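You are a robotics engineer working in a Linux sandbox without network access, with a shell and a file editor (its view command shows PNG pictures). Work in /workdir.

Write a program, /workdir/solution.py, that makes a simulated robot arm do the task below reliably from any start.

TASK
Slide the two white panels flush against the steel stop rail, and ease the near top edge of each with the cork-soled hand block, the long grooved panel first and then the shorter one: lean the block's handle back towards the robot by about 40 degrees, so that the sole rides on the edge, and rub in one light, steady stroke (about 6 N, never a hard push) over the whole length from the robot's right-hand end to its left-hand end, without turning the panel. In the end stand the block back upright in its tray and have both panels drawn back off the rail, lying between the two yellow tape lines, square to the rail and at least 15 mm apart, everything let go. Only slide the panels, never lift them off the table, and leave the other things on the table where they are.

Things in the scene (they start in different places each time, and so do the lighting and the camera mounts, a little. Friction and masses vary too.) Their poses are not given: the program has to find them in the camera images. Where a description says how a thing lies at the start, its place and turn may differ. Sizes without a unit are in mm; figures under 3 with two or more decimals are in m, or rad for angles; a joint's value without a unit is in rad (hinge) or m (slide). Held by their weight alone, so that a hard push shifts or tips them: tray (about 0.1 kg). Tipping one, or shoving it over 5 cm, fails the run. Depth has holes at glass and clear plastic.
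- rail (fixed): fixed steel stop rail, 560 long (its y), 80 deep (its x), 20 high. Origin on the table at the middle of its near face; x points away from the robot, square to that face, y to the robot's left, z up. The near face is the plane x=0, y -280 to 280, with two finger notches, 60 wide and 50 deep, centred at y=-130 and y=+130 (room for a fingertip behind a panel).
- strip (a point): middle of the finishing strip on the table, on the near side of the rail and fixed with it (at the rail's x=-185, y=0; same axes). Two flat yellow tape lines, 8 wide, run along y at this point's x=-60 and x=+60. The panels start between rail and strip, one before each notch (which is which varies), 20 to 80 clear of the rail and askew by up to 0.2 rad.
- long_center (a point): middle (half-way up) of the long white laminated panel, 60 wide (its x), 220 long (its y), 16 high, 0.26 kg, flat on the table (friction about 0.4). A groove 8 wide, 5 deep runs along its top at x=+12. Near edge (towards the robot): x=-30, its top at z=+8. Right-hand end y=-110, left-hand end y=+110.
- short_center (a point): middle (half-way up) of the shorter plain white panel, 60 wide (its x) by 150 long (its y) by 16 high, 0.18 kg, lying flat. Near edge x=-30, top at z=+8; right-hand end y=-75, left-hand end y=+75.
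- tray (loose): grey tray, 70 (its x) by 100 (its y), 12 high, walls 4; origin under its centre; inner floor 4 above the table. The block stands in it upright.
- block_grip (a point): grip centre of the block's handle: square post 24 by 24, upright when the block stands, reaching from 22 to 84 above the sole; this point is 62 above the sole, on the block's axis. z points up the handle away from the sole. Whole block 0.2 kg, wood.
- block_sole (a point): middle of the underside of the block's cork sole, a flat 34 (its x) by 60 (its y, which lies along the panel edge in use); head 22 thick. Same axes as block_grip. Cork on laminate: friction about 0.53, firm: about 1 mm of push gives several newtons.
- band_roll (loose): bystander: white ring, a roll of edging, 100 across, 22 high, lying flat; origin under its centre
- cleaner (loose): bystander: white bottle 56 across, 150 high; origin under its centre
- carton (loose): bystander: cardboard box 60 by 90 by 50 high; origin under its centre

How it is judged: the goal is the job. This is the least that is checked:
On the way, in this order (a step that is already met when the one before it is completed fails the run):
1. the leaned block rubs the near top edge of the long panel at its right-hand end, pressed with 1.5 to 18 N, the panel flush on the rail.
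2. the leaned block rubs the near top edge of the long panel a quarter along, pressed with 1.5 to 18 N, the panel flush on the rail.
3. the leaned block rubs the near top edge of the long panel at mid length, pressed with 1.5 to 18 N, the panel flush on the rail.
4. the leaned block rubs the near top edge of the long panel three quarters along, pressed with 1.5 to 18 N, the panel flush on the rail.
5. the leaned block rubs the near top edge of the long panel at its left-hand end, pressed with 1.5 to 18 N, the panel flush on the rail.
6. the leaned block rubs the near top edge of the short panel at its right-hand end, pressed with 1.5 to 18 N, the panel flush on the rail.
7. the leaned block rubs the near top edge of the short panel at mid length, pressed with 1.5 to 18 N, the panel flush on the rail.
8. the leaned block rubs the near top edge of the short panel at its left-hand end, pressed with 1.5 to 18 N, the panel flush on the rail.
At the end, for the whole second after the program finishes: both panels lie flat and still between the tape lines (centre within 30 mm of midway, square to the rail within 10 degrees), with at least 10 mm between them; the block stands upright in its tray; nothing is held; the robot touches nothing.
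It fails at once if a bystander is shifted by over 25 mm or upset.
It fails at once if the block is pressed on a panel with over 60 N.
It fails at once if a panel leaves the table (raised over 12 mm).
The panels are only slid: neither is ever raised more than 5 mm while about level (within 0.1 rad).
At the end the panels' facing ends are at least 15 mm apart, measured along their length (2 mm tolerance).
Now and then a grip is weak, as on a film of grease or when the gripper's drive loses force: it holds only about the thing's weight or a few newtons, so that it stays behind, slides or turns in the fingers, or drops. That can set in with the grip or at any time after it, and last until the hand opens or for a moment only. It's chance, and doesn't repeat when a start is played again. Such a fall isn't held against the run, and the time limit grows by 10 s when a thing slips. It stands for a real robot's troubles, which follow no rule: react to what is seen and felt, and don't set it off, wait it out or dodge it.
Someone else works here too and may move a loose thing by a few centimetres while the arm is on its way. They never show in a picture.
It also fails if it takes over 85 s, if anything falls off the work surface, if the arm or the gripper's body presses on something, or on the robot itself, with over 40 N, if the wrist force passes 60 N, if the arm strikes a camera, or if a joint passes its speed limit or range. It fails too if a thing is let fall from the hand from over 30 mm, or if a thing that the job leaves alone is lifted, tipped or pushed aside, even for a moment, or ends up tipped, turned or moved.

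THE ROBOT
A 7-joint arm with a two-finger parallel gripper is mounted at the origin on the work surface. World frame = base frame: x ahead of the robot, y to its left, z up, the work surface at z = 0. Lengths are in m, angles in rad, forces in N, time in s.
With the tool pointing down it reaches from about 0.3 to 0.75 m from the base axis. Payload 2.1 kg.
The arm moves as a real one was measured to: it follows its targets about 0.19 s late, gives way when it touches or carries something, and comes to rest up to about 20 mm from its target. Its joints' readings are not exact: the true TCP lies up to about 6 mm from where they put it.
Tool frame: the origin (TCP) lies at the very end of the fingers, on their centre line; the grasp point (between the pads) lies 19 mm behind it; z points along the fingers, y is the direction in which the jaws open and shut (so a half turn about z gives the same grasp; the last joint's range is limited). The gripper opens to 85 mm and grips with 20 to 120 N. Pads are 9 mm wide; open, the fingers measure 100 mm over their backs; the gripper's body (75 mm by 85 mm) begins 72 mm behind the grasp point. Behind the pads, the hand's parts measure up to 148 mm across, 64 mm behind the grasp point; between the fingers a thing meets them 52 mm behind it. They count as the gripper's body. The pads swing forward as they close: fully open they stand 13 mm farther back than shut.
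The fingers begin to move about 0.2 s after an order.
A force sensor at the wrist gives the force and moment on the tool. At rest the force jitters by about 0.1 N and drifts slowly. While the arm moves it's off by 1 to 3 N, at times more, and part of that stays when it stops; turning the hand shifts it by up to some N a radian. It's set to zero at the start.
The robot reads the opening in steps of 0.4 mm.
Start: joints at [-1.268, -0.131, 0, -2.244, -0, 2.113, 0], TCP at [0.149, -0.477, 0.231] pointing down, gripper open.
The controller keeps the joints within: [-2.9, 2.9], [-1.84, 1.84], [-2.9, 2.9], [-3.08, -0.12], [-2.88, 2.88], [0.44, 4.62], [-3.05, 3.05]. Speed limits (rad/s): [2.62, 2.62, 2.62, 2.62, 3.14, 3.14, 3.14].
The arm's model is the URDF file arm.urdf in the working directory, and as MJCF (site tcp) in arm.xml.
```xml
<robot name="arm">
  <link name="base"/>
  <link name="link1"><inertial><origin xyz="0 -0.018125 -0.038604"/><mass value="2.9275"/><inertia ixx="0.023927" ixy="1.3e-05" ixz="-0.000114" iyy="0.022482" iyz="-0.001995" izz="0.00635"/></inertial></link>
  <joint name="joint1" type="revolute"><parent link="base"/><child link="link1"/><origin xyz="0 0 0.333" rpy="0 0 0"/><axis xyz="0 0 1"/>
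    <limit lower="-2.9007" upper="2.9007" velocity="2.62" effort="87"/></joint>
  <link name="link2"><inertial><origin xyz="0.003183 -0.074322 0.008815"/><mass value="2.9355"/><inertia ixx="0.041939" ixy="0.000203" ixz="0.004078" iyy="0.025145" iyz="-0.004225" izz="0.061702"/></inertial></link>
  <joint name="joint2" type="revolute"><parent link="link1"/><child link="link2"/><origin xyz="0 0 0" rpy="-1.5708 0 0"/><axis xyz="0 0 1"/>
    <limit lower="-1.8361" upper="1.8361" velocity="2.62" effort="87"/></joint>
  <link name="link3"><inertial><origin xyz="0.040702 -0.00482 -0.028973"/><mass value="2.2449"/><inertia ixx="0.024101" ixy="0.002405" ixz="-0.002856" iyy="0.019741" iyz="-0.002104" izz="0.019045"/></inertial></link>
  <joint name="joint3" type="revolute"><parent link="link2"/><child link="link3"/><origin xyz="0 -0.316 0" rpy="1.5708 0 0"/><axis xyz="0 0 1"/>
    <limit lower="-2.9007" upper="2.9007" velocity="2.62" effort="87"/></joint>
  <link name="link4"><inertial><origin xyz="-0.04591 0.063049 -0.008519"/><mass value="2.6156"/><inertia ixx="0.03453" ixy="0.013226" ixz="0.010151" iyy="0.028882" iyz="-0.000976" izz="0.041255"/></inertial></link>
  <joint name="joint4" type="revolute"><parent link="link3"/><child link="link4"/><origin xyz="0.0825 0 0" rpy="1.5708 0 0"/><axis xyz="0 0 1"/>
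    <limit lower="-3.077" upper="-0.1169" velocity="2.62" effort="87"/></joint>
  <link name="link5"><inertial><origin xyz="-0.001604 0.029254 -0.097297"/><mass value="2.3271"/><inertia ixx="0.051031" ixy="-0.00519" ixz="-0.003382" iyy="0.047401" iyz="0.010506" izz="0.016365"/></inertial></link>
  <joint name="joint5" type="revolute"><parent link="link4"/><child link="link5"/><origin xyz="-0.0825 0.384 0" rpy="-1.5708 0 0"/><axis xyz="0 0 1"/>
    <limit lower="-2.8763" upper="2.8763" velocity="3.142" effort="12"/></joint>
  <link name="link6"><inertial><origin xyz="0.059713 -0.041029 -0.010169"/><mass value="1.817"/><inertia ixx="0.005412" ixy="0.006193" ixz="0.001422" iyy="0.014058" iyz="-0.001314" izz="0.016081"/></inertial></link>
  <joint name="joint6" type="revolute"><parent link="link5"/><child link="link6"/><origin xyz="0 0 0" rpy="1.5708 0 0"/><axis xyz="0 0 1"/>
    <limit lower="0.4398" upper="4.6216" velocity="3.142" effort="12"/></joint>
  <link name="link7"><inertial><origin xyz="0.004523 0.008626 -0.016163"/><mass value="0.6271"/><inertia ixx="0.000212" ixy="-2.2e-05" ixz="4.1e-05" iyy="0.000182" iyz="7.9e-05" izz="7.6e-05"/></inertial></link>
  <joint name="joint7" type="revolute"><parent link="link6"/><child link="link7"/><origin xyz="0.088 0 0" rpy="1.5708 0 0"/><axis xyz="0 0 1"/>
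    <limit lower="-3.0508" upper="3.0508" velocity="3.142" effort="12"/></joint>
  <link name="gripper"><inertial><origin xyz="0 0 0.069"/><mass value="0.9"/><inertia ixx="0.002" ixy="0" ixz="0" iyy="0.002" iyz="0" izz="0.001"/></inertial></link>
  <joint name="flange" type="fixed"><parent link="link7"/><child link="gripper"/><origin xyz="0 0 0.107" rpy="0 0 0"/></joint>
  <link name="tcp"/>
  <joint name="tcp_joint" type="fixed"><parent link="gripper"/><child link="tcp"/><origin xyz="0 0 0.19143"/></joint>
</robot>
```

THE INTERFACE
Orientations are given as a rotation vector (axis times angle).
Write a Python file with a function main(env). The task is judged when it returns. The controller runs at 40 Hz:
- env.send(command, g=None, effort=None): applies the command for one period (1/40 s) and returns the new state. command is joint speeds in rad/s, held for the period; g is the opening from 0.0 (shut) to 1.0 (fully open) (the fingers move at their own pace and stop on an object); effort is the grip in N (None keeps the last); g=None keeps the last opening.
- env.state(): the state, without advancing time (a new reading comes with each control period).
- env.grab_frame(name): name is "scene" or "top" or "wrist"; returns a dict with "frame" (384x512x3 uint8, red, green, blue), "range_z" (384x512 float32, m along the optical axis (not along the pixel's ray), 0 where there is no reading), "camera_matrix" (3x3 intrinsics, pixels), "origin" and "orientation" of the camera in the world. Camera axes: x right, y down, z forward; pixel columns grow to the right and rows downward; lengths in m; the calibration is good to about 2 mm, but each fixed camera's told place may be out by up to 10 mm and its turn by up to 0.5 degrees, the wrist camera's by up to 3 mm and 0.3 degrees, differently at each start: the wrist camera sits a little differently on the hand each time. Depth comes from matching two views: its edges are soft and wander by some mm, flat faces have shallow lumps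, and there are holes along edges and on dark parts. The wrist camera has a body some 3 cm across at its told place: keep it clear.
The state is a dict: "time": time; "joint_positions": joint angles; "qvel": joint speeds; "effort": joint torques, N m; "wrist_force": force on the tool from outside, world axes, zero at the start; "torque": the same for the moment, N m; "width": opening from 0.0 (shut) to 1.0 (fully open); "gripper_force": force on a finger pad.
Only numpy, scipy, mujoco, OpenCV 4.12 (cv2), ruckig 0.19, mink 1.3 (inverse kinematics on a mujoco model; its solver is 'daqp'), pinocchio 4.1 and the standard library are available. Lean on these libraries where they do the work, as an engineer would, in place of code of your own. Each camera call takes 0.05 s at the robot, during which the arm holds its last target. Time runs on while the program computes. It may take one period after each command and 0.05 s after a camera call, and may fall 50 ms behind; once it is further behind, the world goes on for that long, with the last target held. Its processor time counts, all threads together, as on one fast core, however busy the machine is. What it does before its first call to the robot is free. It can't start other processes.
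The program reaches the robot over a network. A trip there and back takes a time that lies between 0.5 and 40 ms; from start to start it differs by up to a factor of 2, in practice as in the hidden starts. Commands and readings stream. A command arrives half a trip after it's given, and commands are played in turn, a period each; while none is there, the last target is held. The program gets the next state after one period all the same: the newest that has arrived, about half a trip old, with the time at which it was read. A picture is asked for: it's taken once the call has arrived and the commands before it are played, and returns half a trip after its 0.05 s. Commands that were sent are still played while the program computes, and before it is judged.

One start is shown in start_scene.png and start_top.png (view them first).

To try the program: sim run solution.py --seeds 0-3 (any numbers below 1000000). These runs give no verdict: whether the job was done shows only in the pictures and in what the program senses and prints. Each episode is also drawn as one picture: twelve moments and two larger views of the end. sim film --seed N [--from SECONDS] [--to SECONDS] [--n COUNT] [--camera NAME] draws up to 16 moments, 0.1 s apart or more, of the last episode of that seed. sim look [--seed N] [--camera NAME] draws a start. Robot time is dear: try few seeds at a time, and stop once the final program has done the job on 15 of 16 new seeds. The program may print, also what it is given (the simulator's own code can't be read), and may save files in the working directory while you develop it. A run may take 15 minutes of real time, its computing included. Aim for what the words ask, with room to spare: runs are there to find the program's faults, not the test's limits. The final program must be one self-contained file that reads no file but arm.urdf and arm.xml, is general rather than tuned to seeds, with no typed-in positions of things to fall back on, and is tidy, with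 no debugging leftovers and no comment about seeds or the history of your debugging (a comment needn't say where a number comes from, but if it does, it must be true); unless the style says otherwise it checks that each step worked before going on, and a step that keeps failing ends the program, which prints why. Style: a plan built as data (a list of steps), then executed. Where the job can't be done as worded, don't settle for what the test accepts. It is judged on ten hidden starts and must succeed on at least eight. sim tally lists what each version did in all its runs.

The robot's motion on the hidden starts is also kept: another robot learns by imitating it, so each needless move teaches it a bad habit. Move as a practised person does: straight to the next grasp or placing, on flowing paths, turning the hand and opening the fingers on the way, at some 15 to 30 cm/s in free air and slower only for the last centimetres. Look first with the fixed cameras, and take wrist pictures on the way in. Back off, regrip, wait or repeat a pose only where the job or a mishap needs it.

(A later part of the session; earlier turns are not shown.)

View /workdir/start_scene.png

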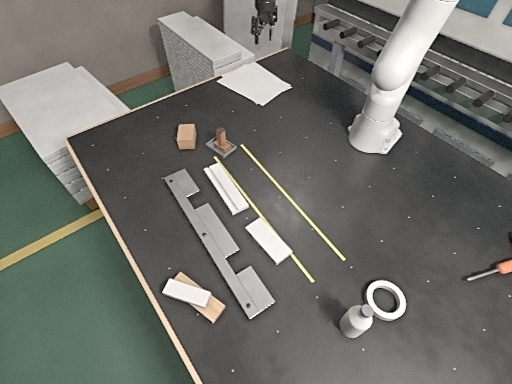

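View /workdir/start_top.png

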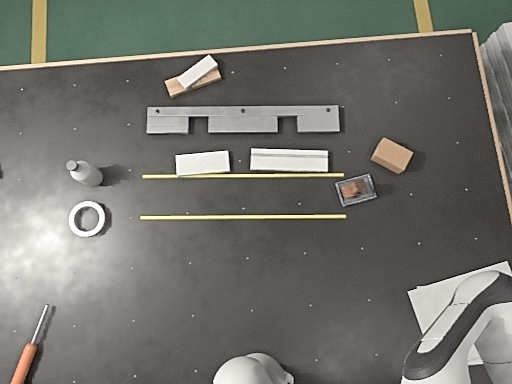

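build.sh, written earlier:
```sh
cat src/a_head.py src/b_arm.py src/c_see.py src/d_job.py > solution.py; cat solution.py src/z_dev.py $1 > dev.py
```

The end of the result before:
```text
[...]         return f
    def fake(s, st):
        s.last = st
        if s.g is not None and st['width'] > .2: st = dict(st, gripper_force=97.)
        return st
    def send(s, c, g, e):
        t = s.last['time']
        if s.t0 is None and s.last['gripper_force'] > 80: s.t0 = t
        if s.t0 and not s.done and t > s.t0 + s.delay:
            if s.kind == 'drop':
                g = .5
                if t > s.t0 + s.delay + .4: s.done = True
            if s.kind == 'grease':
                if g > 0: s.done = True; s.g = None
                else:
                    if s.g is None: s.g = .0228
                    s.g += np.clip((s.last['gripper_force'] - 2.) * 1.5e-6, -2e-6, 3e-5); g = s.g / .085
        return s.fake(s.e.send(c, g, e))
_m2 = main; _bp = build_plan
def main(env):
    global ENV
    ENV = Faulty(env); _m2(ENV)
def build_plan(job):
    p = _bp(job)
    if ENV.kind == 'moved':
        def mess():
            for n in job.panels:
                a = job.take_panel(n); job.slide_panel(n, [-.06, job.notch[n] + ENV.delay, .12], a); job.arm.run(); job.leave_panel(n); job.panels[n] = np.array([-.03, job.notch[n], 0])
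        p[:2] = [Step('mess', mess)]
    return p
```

```bash
cd /workdir && export OMP_NUM_THREADS=1 OPENBLAS_NUM_THREADS=1 && echo "{'29039':('drop',1.6),'25806':('drop',7.0)}" > faults.txt && sh build.sh src/fault.py && sim run dev.py --seeds 10-11 | grep -v 'done: \(find\|slide\|draw\)'; sh build.sh
```

```text
seed 10: ran (67.29 s, 0.55 s of it while the program computed)
  peaks (forces smoothed over 0.04 s; joint_speed as a share of its limit): {'wrist_N': 10.06, 'joint_speed': 0.49}
  printed:
    FAULT drop 1.6
     16.2 s  done: take the block
     17.4 s  trouble: the grip has gone weak
     18.0 s  trouble: the fingers have lost what they held
    the long edge was rubbed with 6.1 N (4.7 to 7.5)
     43.8 s  done: ease the long panel's edge
     44.1 s  done: lift off the long panel
    the short edge was rubbed with 6.1 N (5.2 to 7.9)
     49.4 s  done: ease the short panel's edge
     49.9 s  done: lift off the short panel
     54.7 s  done: stand the block in its tray
     65.8 s  done: inspect the panels
    log 29039
seed 11: ran (60.05 s, 0.25 s of it while the program computed)
  peaks (forces smoothed over 0.04 s; joint_speed as a share of its limit): {'wrist_N': 9.53, 'joint_speed': 0.55}
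  printed:
    FAULT drop 7.0
     16.1 s  done: take the block
     22.7 s  trouble: the grip has gone weak
    the long edge was rubbed with 5.9 N (3.9 to 10.2)
     35.0 s  done: ease the long panel's edge
     35.4 s  done: lift off the long panel
    the short edge was rubbed with 6.3 N (5.1 to 8.4)
     42.2 s  done: ease the short panel's edge
     42.6 s  done: lift off the short panel
     47.2 s  done: stand the block in its tray
     58.6 s  done: inspect the panels
    log 25806
seed 10 drawn, picture: /workdir/pics/film_41_10.png
seed 11 drawn, picture: /workdir/pics/film_41_11.png
2 run
```

```bash
cd /workdir && export OMP_NUM_THREADS=1 OPENBLAS_NUM_THREADS=1 && md5sum solution.py && sim run solution.py --seeds 100-103 | grep -v 'done: \(find\|slide\|take\|ease\|lift\|stand\|draw\)\|printed'
```

```text
ecd2ef9c5a522506f954b3b64d56bb2d  solution.py
seed 100: ran (47.72 s, 0.1 s of it while the program computed)
  peaks (forces smoothed over 0.04 s; joint_speed as a share of its limit): {'wrist_N': 7.44, 'joint_speed': 0.56}
    the long edge was rubbed with 6.0 N (4.9 to 7.8)
    the short edge was rubbed with 6.1 N (4.0 to 7.6)
     46.4 s  done: inspect the panels
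seed 101: ran (45.57 s, 0.1 s of it while the program computed)
  peaks (forces smoothed over 0.04 s; joint_speed as a share of its limit): {'wrist_N': 7.39, 'joint_speed': 0.54}
    the long edge was rubbed with 6.2 N (5.0 to 7.8)
    the short edge was rubbed with 6.0 N (4.8 to 8.0)
     44.3 s  done: inspect the panels
seed 102: ran (44.95 s, 0.11 s of it while the program computed)
  peaks (forces smoothed over 0.04 s; joint_speed as a share of its limit): {'wrist_N': 8.4, 'joint_speed': 0.45}
    the long edge was rubbed with 6.2 N (5.6 to 7.7)
    the short edge was rubbed with 6.0 N (3.3 to 9.3)
     43.6 s  done: inspect the panels
seed 103: ran (46.1 s, 0.16 s of it while the program computed)
  peaks (forces smoothed over 0.04 s; joint_speed as a share of its limit): {'wrist_N': 7.86, 'joint_speed': 0.56}
    the long edge was rubbed with 6.1 N (4.9 to 7.5)
    the short edge was rubbed with 6.3 N (5.3 to 8.1)
     44.8 s  done: inspect the panels
seed 100 drawn, picture: /workdir/pics/film_45_100.png
seed 101 drawn, picture: /workdir/pics/film_45_101.png
seed 102 drawn, picture: /workdir/pics/film_45_102.png
seed 103 drawn, picture: /workdir/pics/film_45_103.png
4 run
```

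```bash
cd /workdir && cat > ends.py <<'E'
import sys,glob,os,cv2,numpy as np
R=[]
for s in sys.argv[1:]:
    im=cv2.imread(max(glob.glob(f'pics/film_*_{s}.png'),key=os.path.getmtime))
    a=cv2.resize(im[:225,:300],(600,450));b=cv2.resize(im[450:675,900:],(600,450));cv2.putText(a,s,(10,440),0,1,(0,255,255),2)
    R.append(np.hstack([a,b,im[675:1125,600:]]))
cv2.imwrite('m.png',np.vstack(R))
E
python ends.py 100 101 102 103
```

View /workdir/m.png

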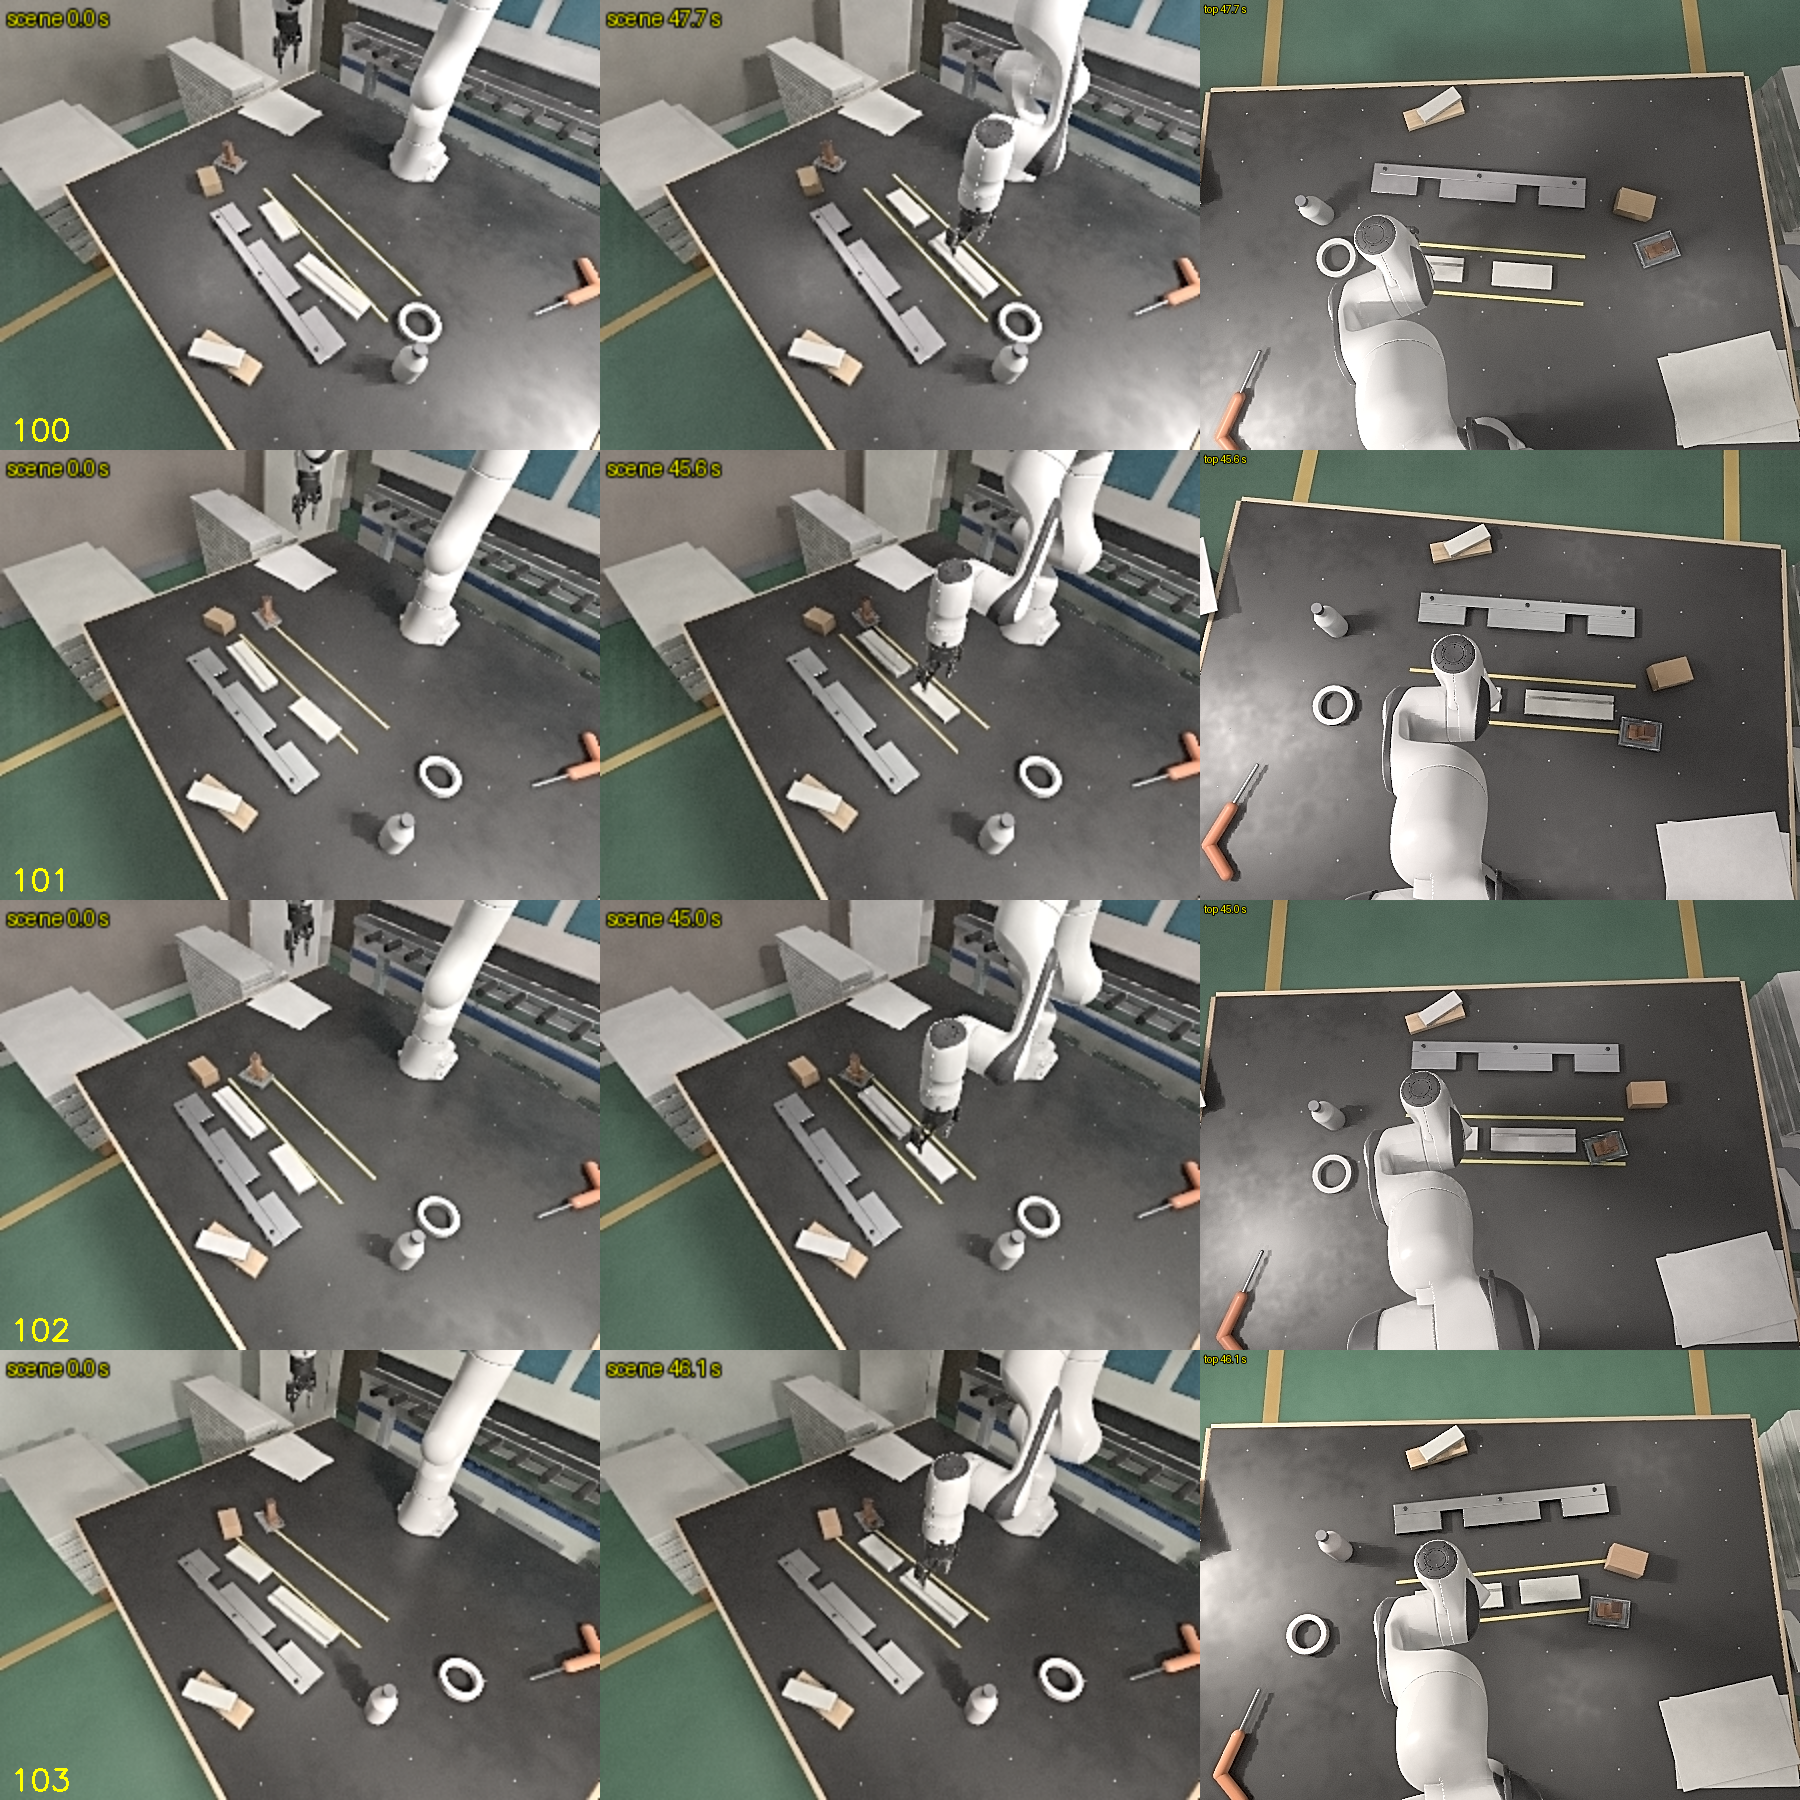

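```bash
cd /workdir && export OMP_NUM_THREADS=1 OPENBLAS_NUM_THREADS=1 && python - <<'E'
import cv2,numpy as np
im=cv2.imread('pics/film_45_100.png')
T=[cv2.resize(im[r*225+60:r*225+120,c*300+80:c*300+150],None,fx=5,fy=5,interpolation=cv2.INTER_CUBIC) for r in range(3) for c in range(4)]
cv2.imwrite('z.png',np.vstack([np.hstack(T[i:i+4]) for i in (0,4,8)]))
E
sim run solution.py --seeds 104-107 | grep -v 'done: \(find\|slide\|take\|ease\|lift\|stand\|draw\)\|printed\|drawn'; python ends.py 104 105 106 107
```

View /workdir/z.png

View /workdir/m.png

```text
seed 104: ran (60.13 s, 0.11 s of it while the program computed)
  peaks (forces smoothed over 0.04 s; joint_speed as a share of its limit): {'wrist_N': 7.57, 'joint_speed': 0.55}
    the long edge was rubbed with 6.0 N (5.1 to 7.0)
    the short edge was rubbed with 6.1 N (5.0 to 7.2)
     31.2 s  trouble: the short panel moved under the stroke
    the short edge was rubbed with 6.1 N (5.0 to 7.4)
     37.1 s  trouble: the short panel moved under the stroke
    the short edge was rubbed with 6.2 N (5.2 to 7.8)
     58.8 s  done: inspect the panels
seed 105: ran (48.18 s, 0.12 s of it while the program computed)
  peaks (forces smoothed over 0.04 s; joint_speed as a share of its limit): {'wrist_N': 7.6, 'joint_speed': 0.53}
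    the long edge was rubbed with 6.1 N (4.5 to 8.5)
    the short edge was rubbed with 6.1 N (5.2 to 8.0)
     46.9 s  done: inspect the panels
seed 106: ran (48.38 s, 0.12 s of it while the program computed)
  peaks (forces smoothed over 0.04 s; joint_speed as a share of its limit): {'wrist_N': 7.83, 'joint_speed': 0.55}
    the long edge was rubbed with 6.1 N (5.2 to 7.0)
    the short edge was rubbed with 6.3 N (5.6 to 8.0)
     47.1 s  done: inspect the panels
seed 107: ran (46.55 s, 0.11 s of it while the program computed)
  peaks (forces smoothed over 0.04 s; joint_speed as a share of its limit): {'wrist_N': 7.6, 'joint_speed': 0.55}
    the long edge was rubbed with 6.1 N (5.2 to 7.7)
    the short edge was rubbed with 5.9 N (4.7 to 8.2)
     45.2 s  done: inspect the panels
4 run
```

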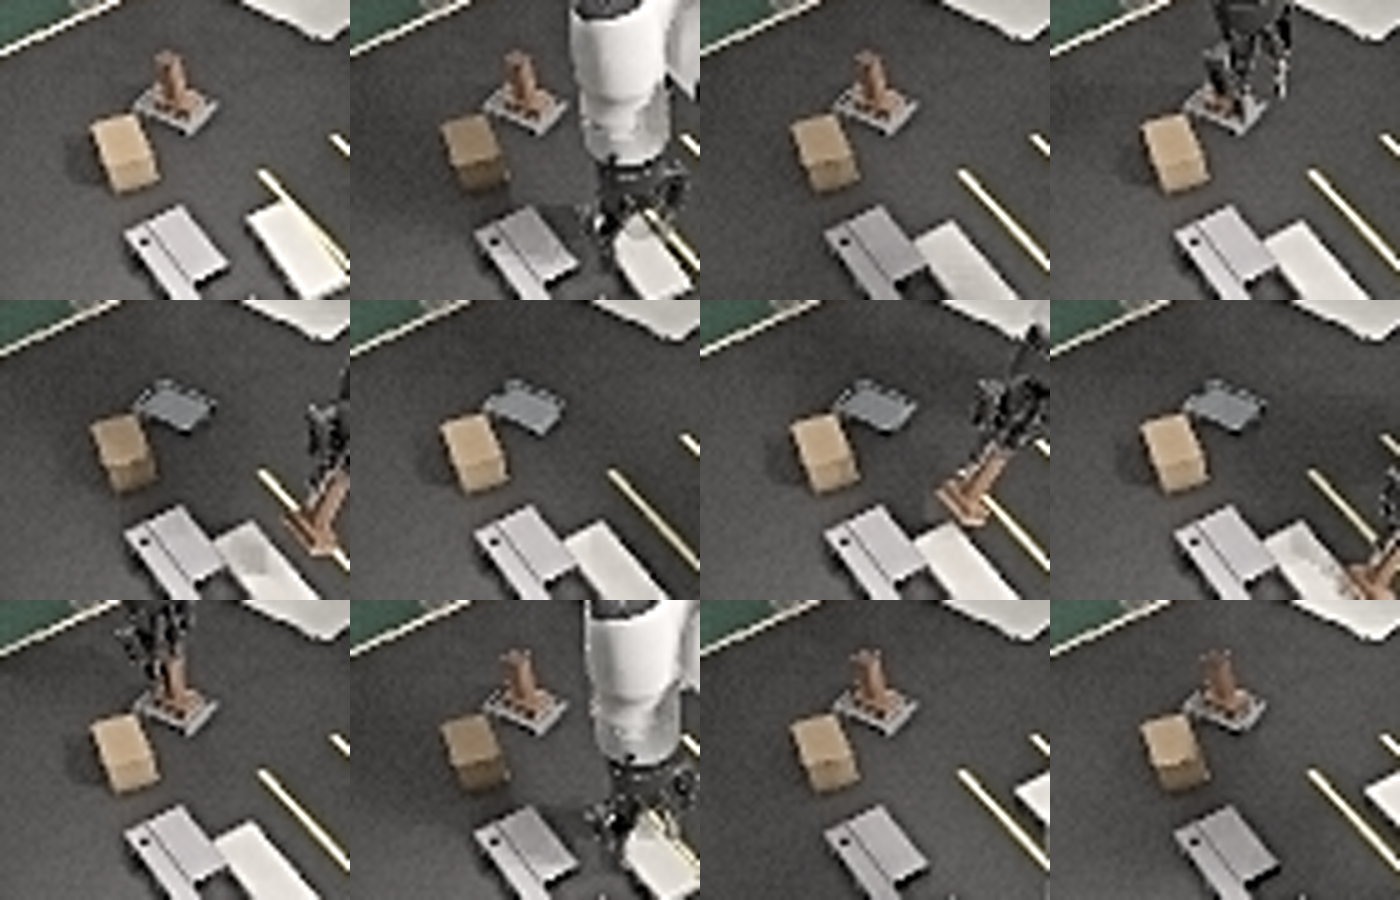

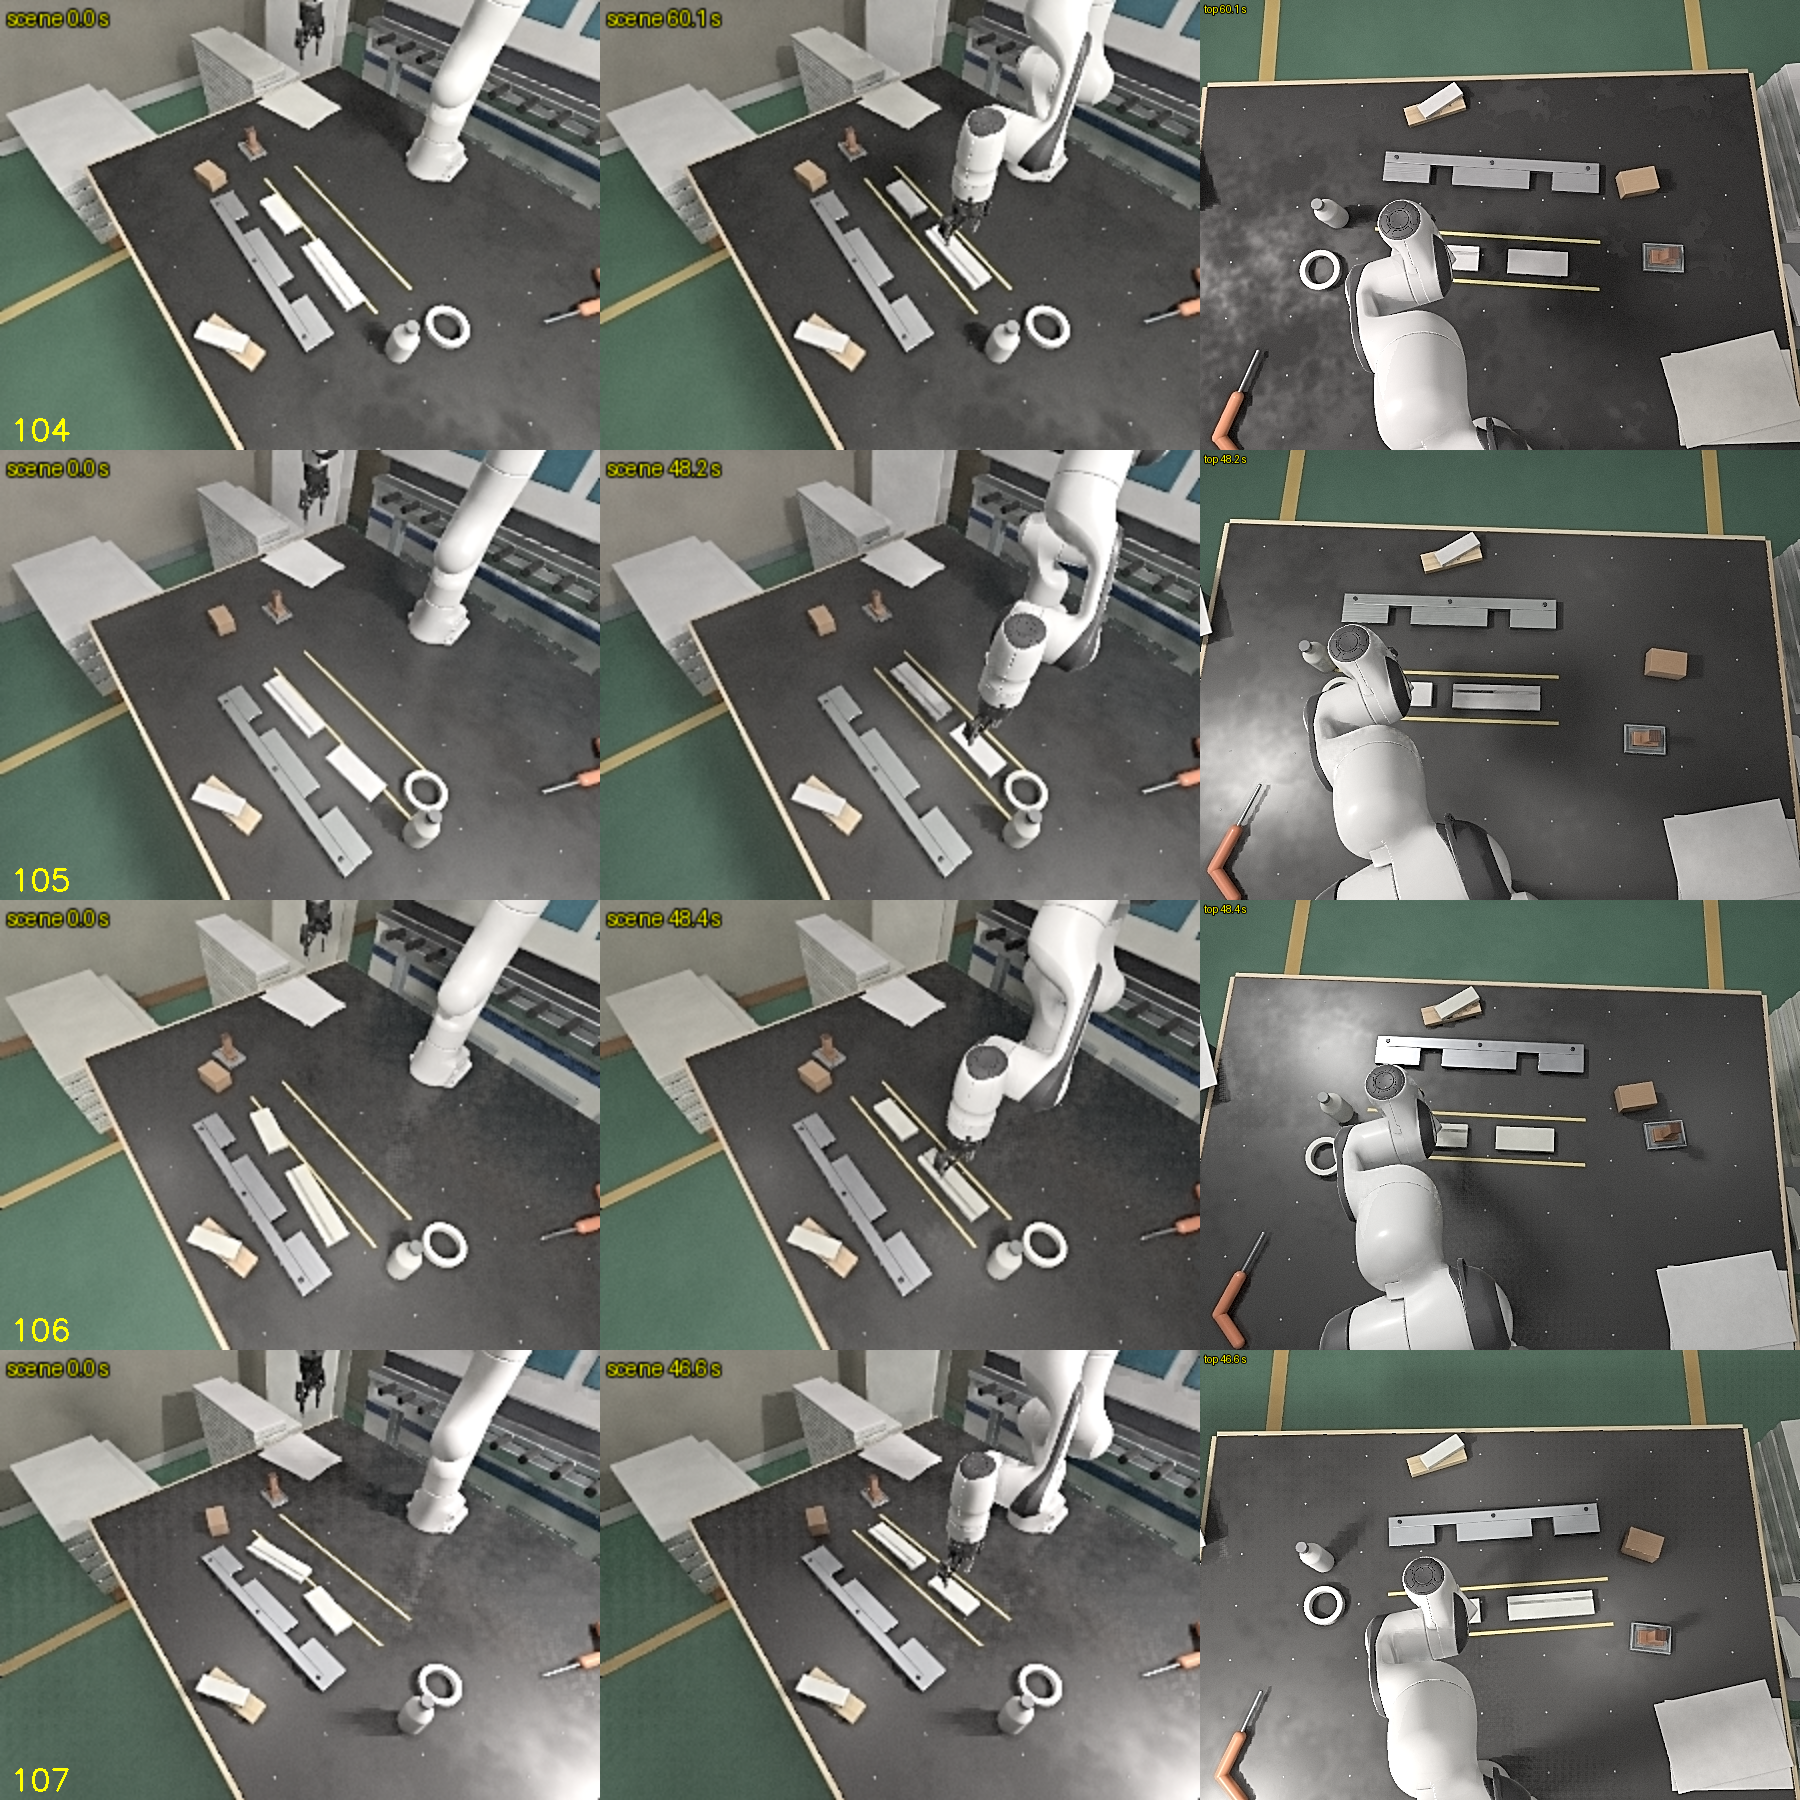

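```bash
cd /workdir && export OMP_NUM_THREADS=1 OPENBLAS_NUM_THREADS=1 && sim film --seed 104 --from 26.5 --to 44 --n 16; sim run dev.py --seeds 104 | grep -v 'done: \(find\|slide\|take\|lift\|stand\|draw\)\|printed\|drawn'; grep ' panel ' $(ls -t data/notes_* | head -1)
```

```text
picture: /workdir/pics/part_3_104.png
seed 104: ran (48.43 s, 0.18 s of it while the program computed)
  peaks (forces smoothed over 0.04 s; joint_speed as a share of its limit): {'wrist_N': 7.59, 'joint_speed': 0.55}
    the long edge was rubbed with 6.0 N (5.1 to 6.9)
     23.9 s  done: ease the long panel's edge
    the short edge was rubbed with 6.1 N (5.0 to 7.2)
     31.2 s  done: ease the short panel's edge
     47.0 s  done: inspect the panels
    log 28572
1 run
2.13 panel wrist short [-0.0845 -0.1208  0.0145] rail [ 0.6294 -0.0286 -0.0956] plane [-0.0049  0.0033  0.0035] ms 38
2.43 panel wrist short [-0.0849 -0.1204  0.0151] rail [ 0.6298 -0.0294 -0.0965] plane [-0.0054  0.0014  0.0033] ms 31
6.26 panel wrist short [-0.0295 -0.1312 -0.0004] rail [ 0.6305 -0.0295 -0.0969] plane [-0.0055 -0.0024  0.003 ] ms 30
7.24 panel wrist long [-0.0945  0.1381 -0.0353] rail [ 0.6299 -0.031  -0.0961] plane [-0.0052 -0.003   0.0033] ms 33
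7.57 panel wrist long [-0.0947  0.1382 -0.0326] rail [ 0.6299 -0.0307 -0.096 ] plane [-0.0046 -0.0034  0.0031] ms 32
11.52 panel wrist long [-0.0292  0.1274 -0.0018] rail [ 0.6306 -0.0302 -0.0951] plane [-0.0034 -0.0055  0.003 ] ms 34
17.67 panel scene long [-0.0316  0.131   0.0006] rail [ 0.6306 -0.0302 -0.0951] plane [-0.0053  0.0024  0.0042] ms 37
17.99 panel wrist long [-0.0297  0.1286 -0.0046] rail [ 0.6302 -0.0292 -0.0928] plane [-0.0047  0.0024  0.0011] ms 30
23.89 panel scene long [-0.0315  0.1295 -0.0013] rail [ 0.6302 -0.0292 -0.0928] plane [-0.0047  0.0024  0.0011] ms 39
26.04 panel scene short [-0.0318 -0.1321 -0.0009] rail [ 0.6302 -0.0292 -0.0928] plane [ 0.0009 -0.0027  0.0004] ms 34
26.54 panel wrist short [-0.0302 -0.1307  0.008 ] rail [ 0.6302 -0.0287 -0.0933] plane [-0.0053  0.0021  0.0008] ms 31
31.14 panel scene short [-0.0296 -0.1306 -0.0383] rail [ 0.6302 -0.0287 -0.0933] plane [-0.0053  0.0021  0.0008] ms 31
37.02 panel wrist short [-0.0294 -0.1303 -0.0083] rail [ 0.629  -0.0296 -0.0931] plane [-0.0057  0.001   0.0038] ms 26
37.33 panel wrist short [-0.0294 -0.1303 -0.0051] rail [ 0.6293 -0.0297 -0.0936] plane [-0.0058 -0.0004  0.0037] ms 33
41.25 panel wrist short [-0.1874 -0.1311  0.0018] rail [ 0.6293 -0.0297 -0.0936] plane [-0.0055  0.0008  0.0027] ms 26
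42.33 panel wrist long [-0.0295  0.129  -0.0078] rail [ 0.6296 -0.031  -0.0941] plane [-0.0049 -0.0019  0.003 ] ms 34
42.62 panel wrist long [-0.0289  0.129  -0.002 ] rail [ 0.63   -0.0307 -0.0947] plane [-0.0045 -0.0037  0.0032] ms 33
46.55 panel wrist long [-0.1872  0.127   0.0048] rail [ 0.63   -0.0307 -0.0947] plane [-0.0041 -0.0037  0.0025] ms 28
46.95 panel scene long [-0.1879  0.1295  0.021 ] rail [ 0.63   -0.0307 -0.0947] plane [-0.0041 -0.0037  0.0025] ms 29
47.00 panel scene short [-0.1886 -0.1314  0.0124] rail [ 0.63   -0.0307 -0.0947] plane [-0.0041 -0.0037  0.0025] ms 38
```

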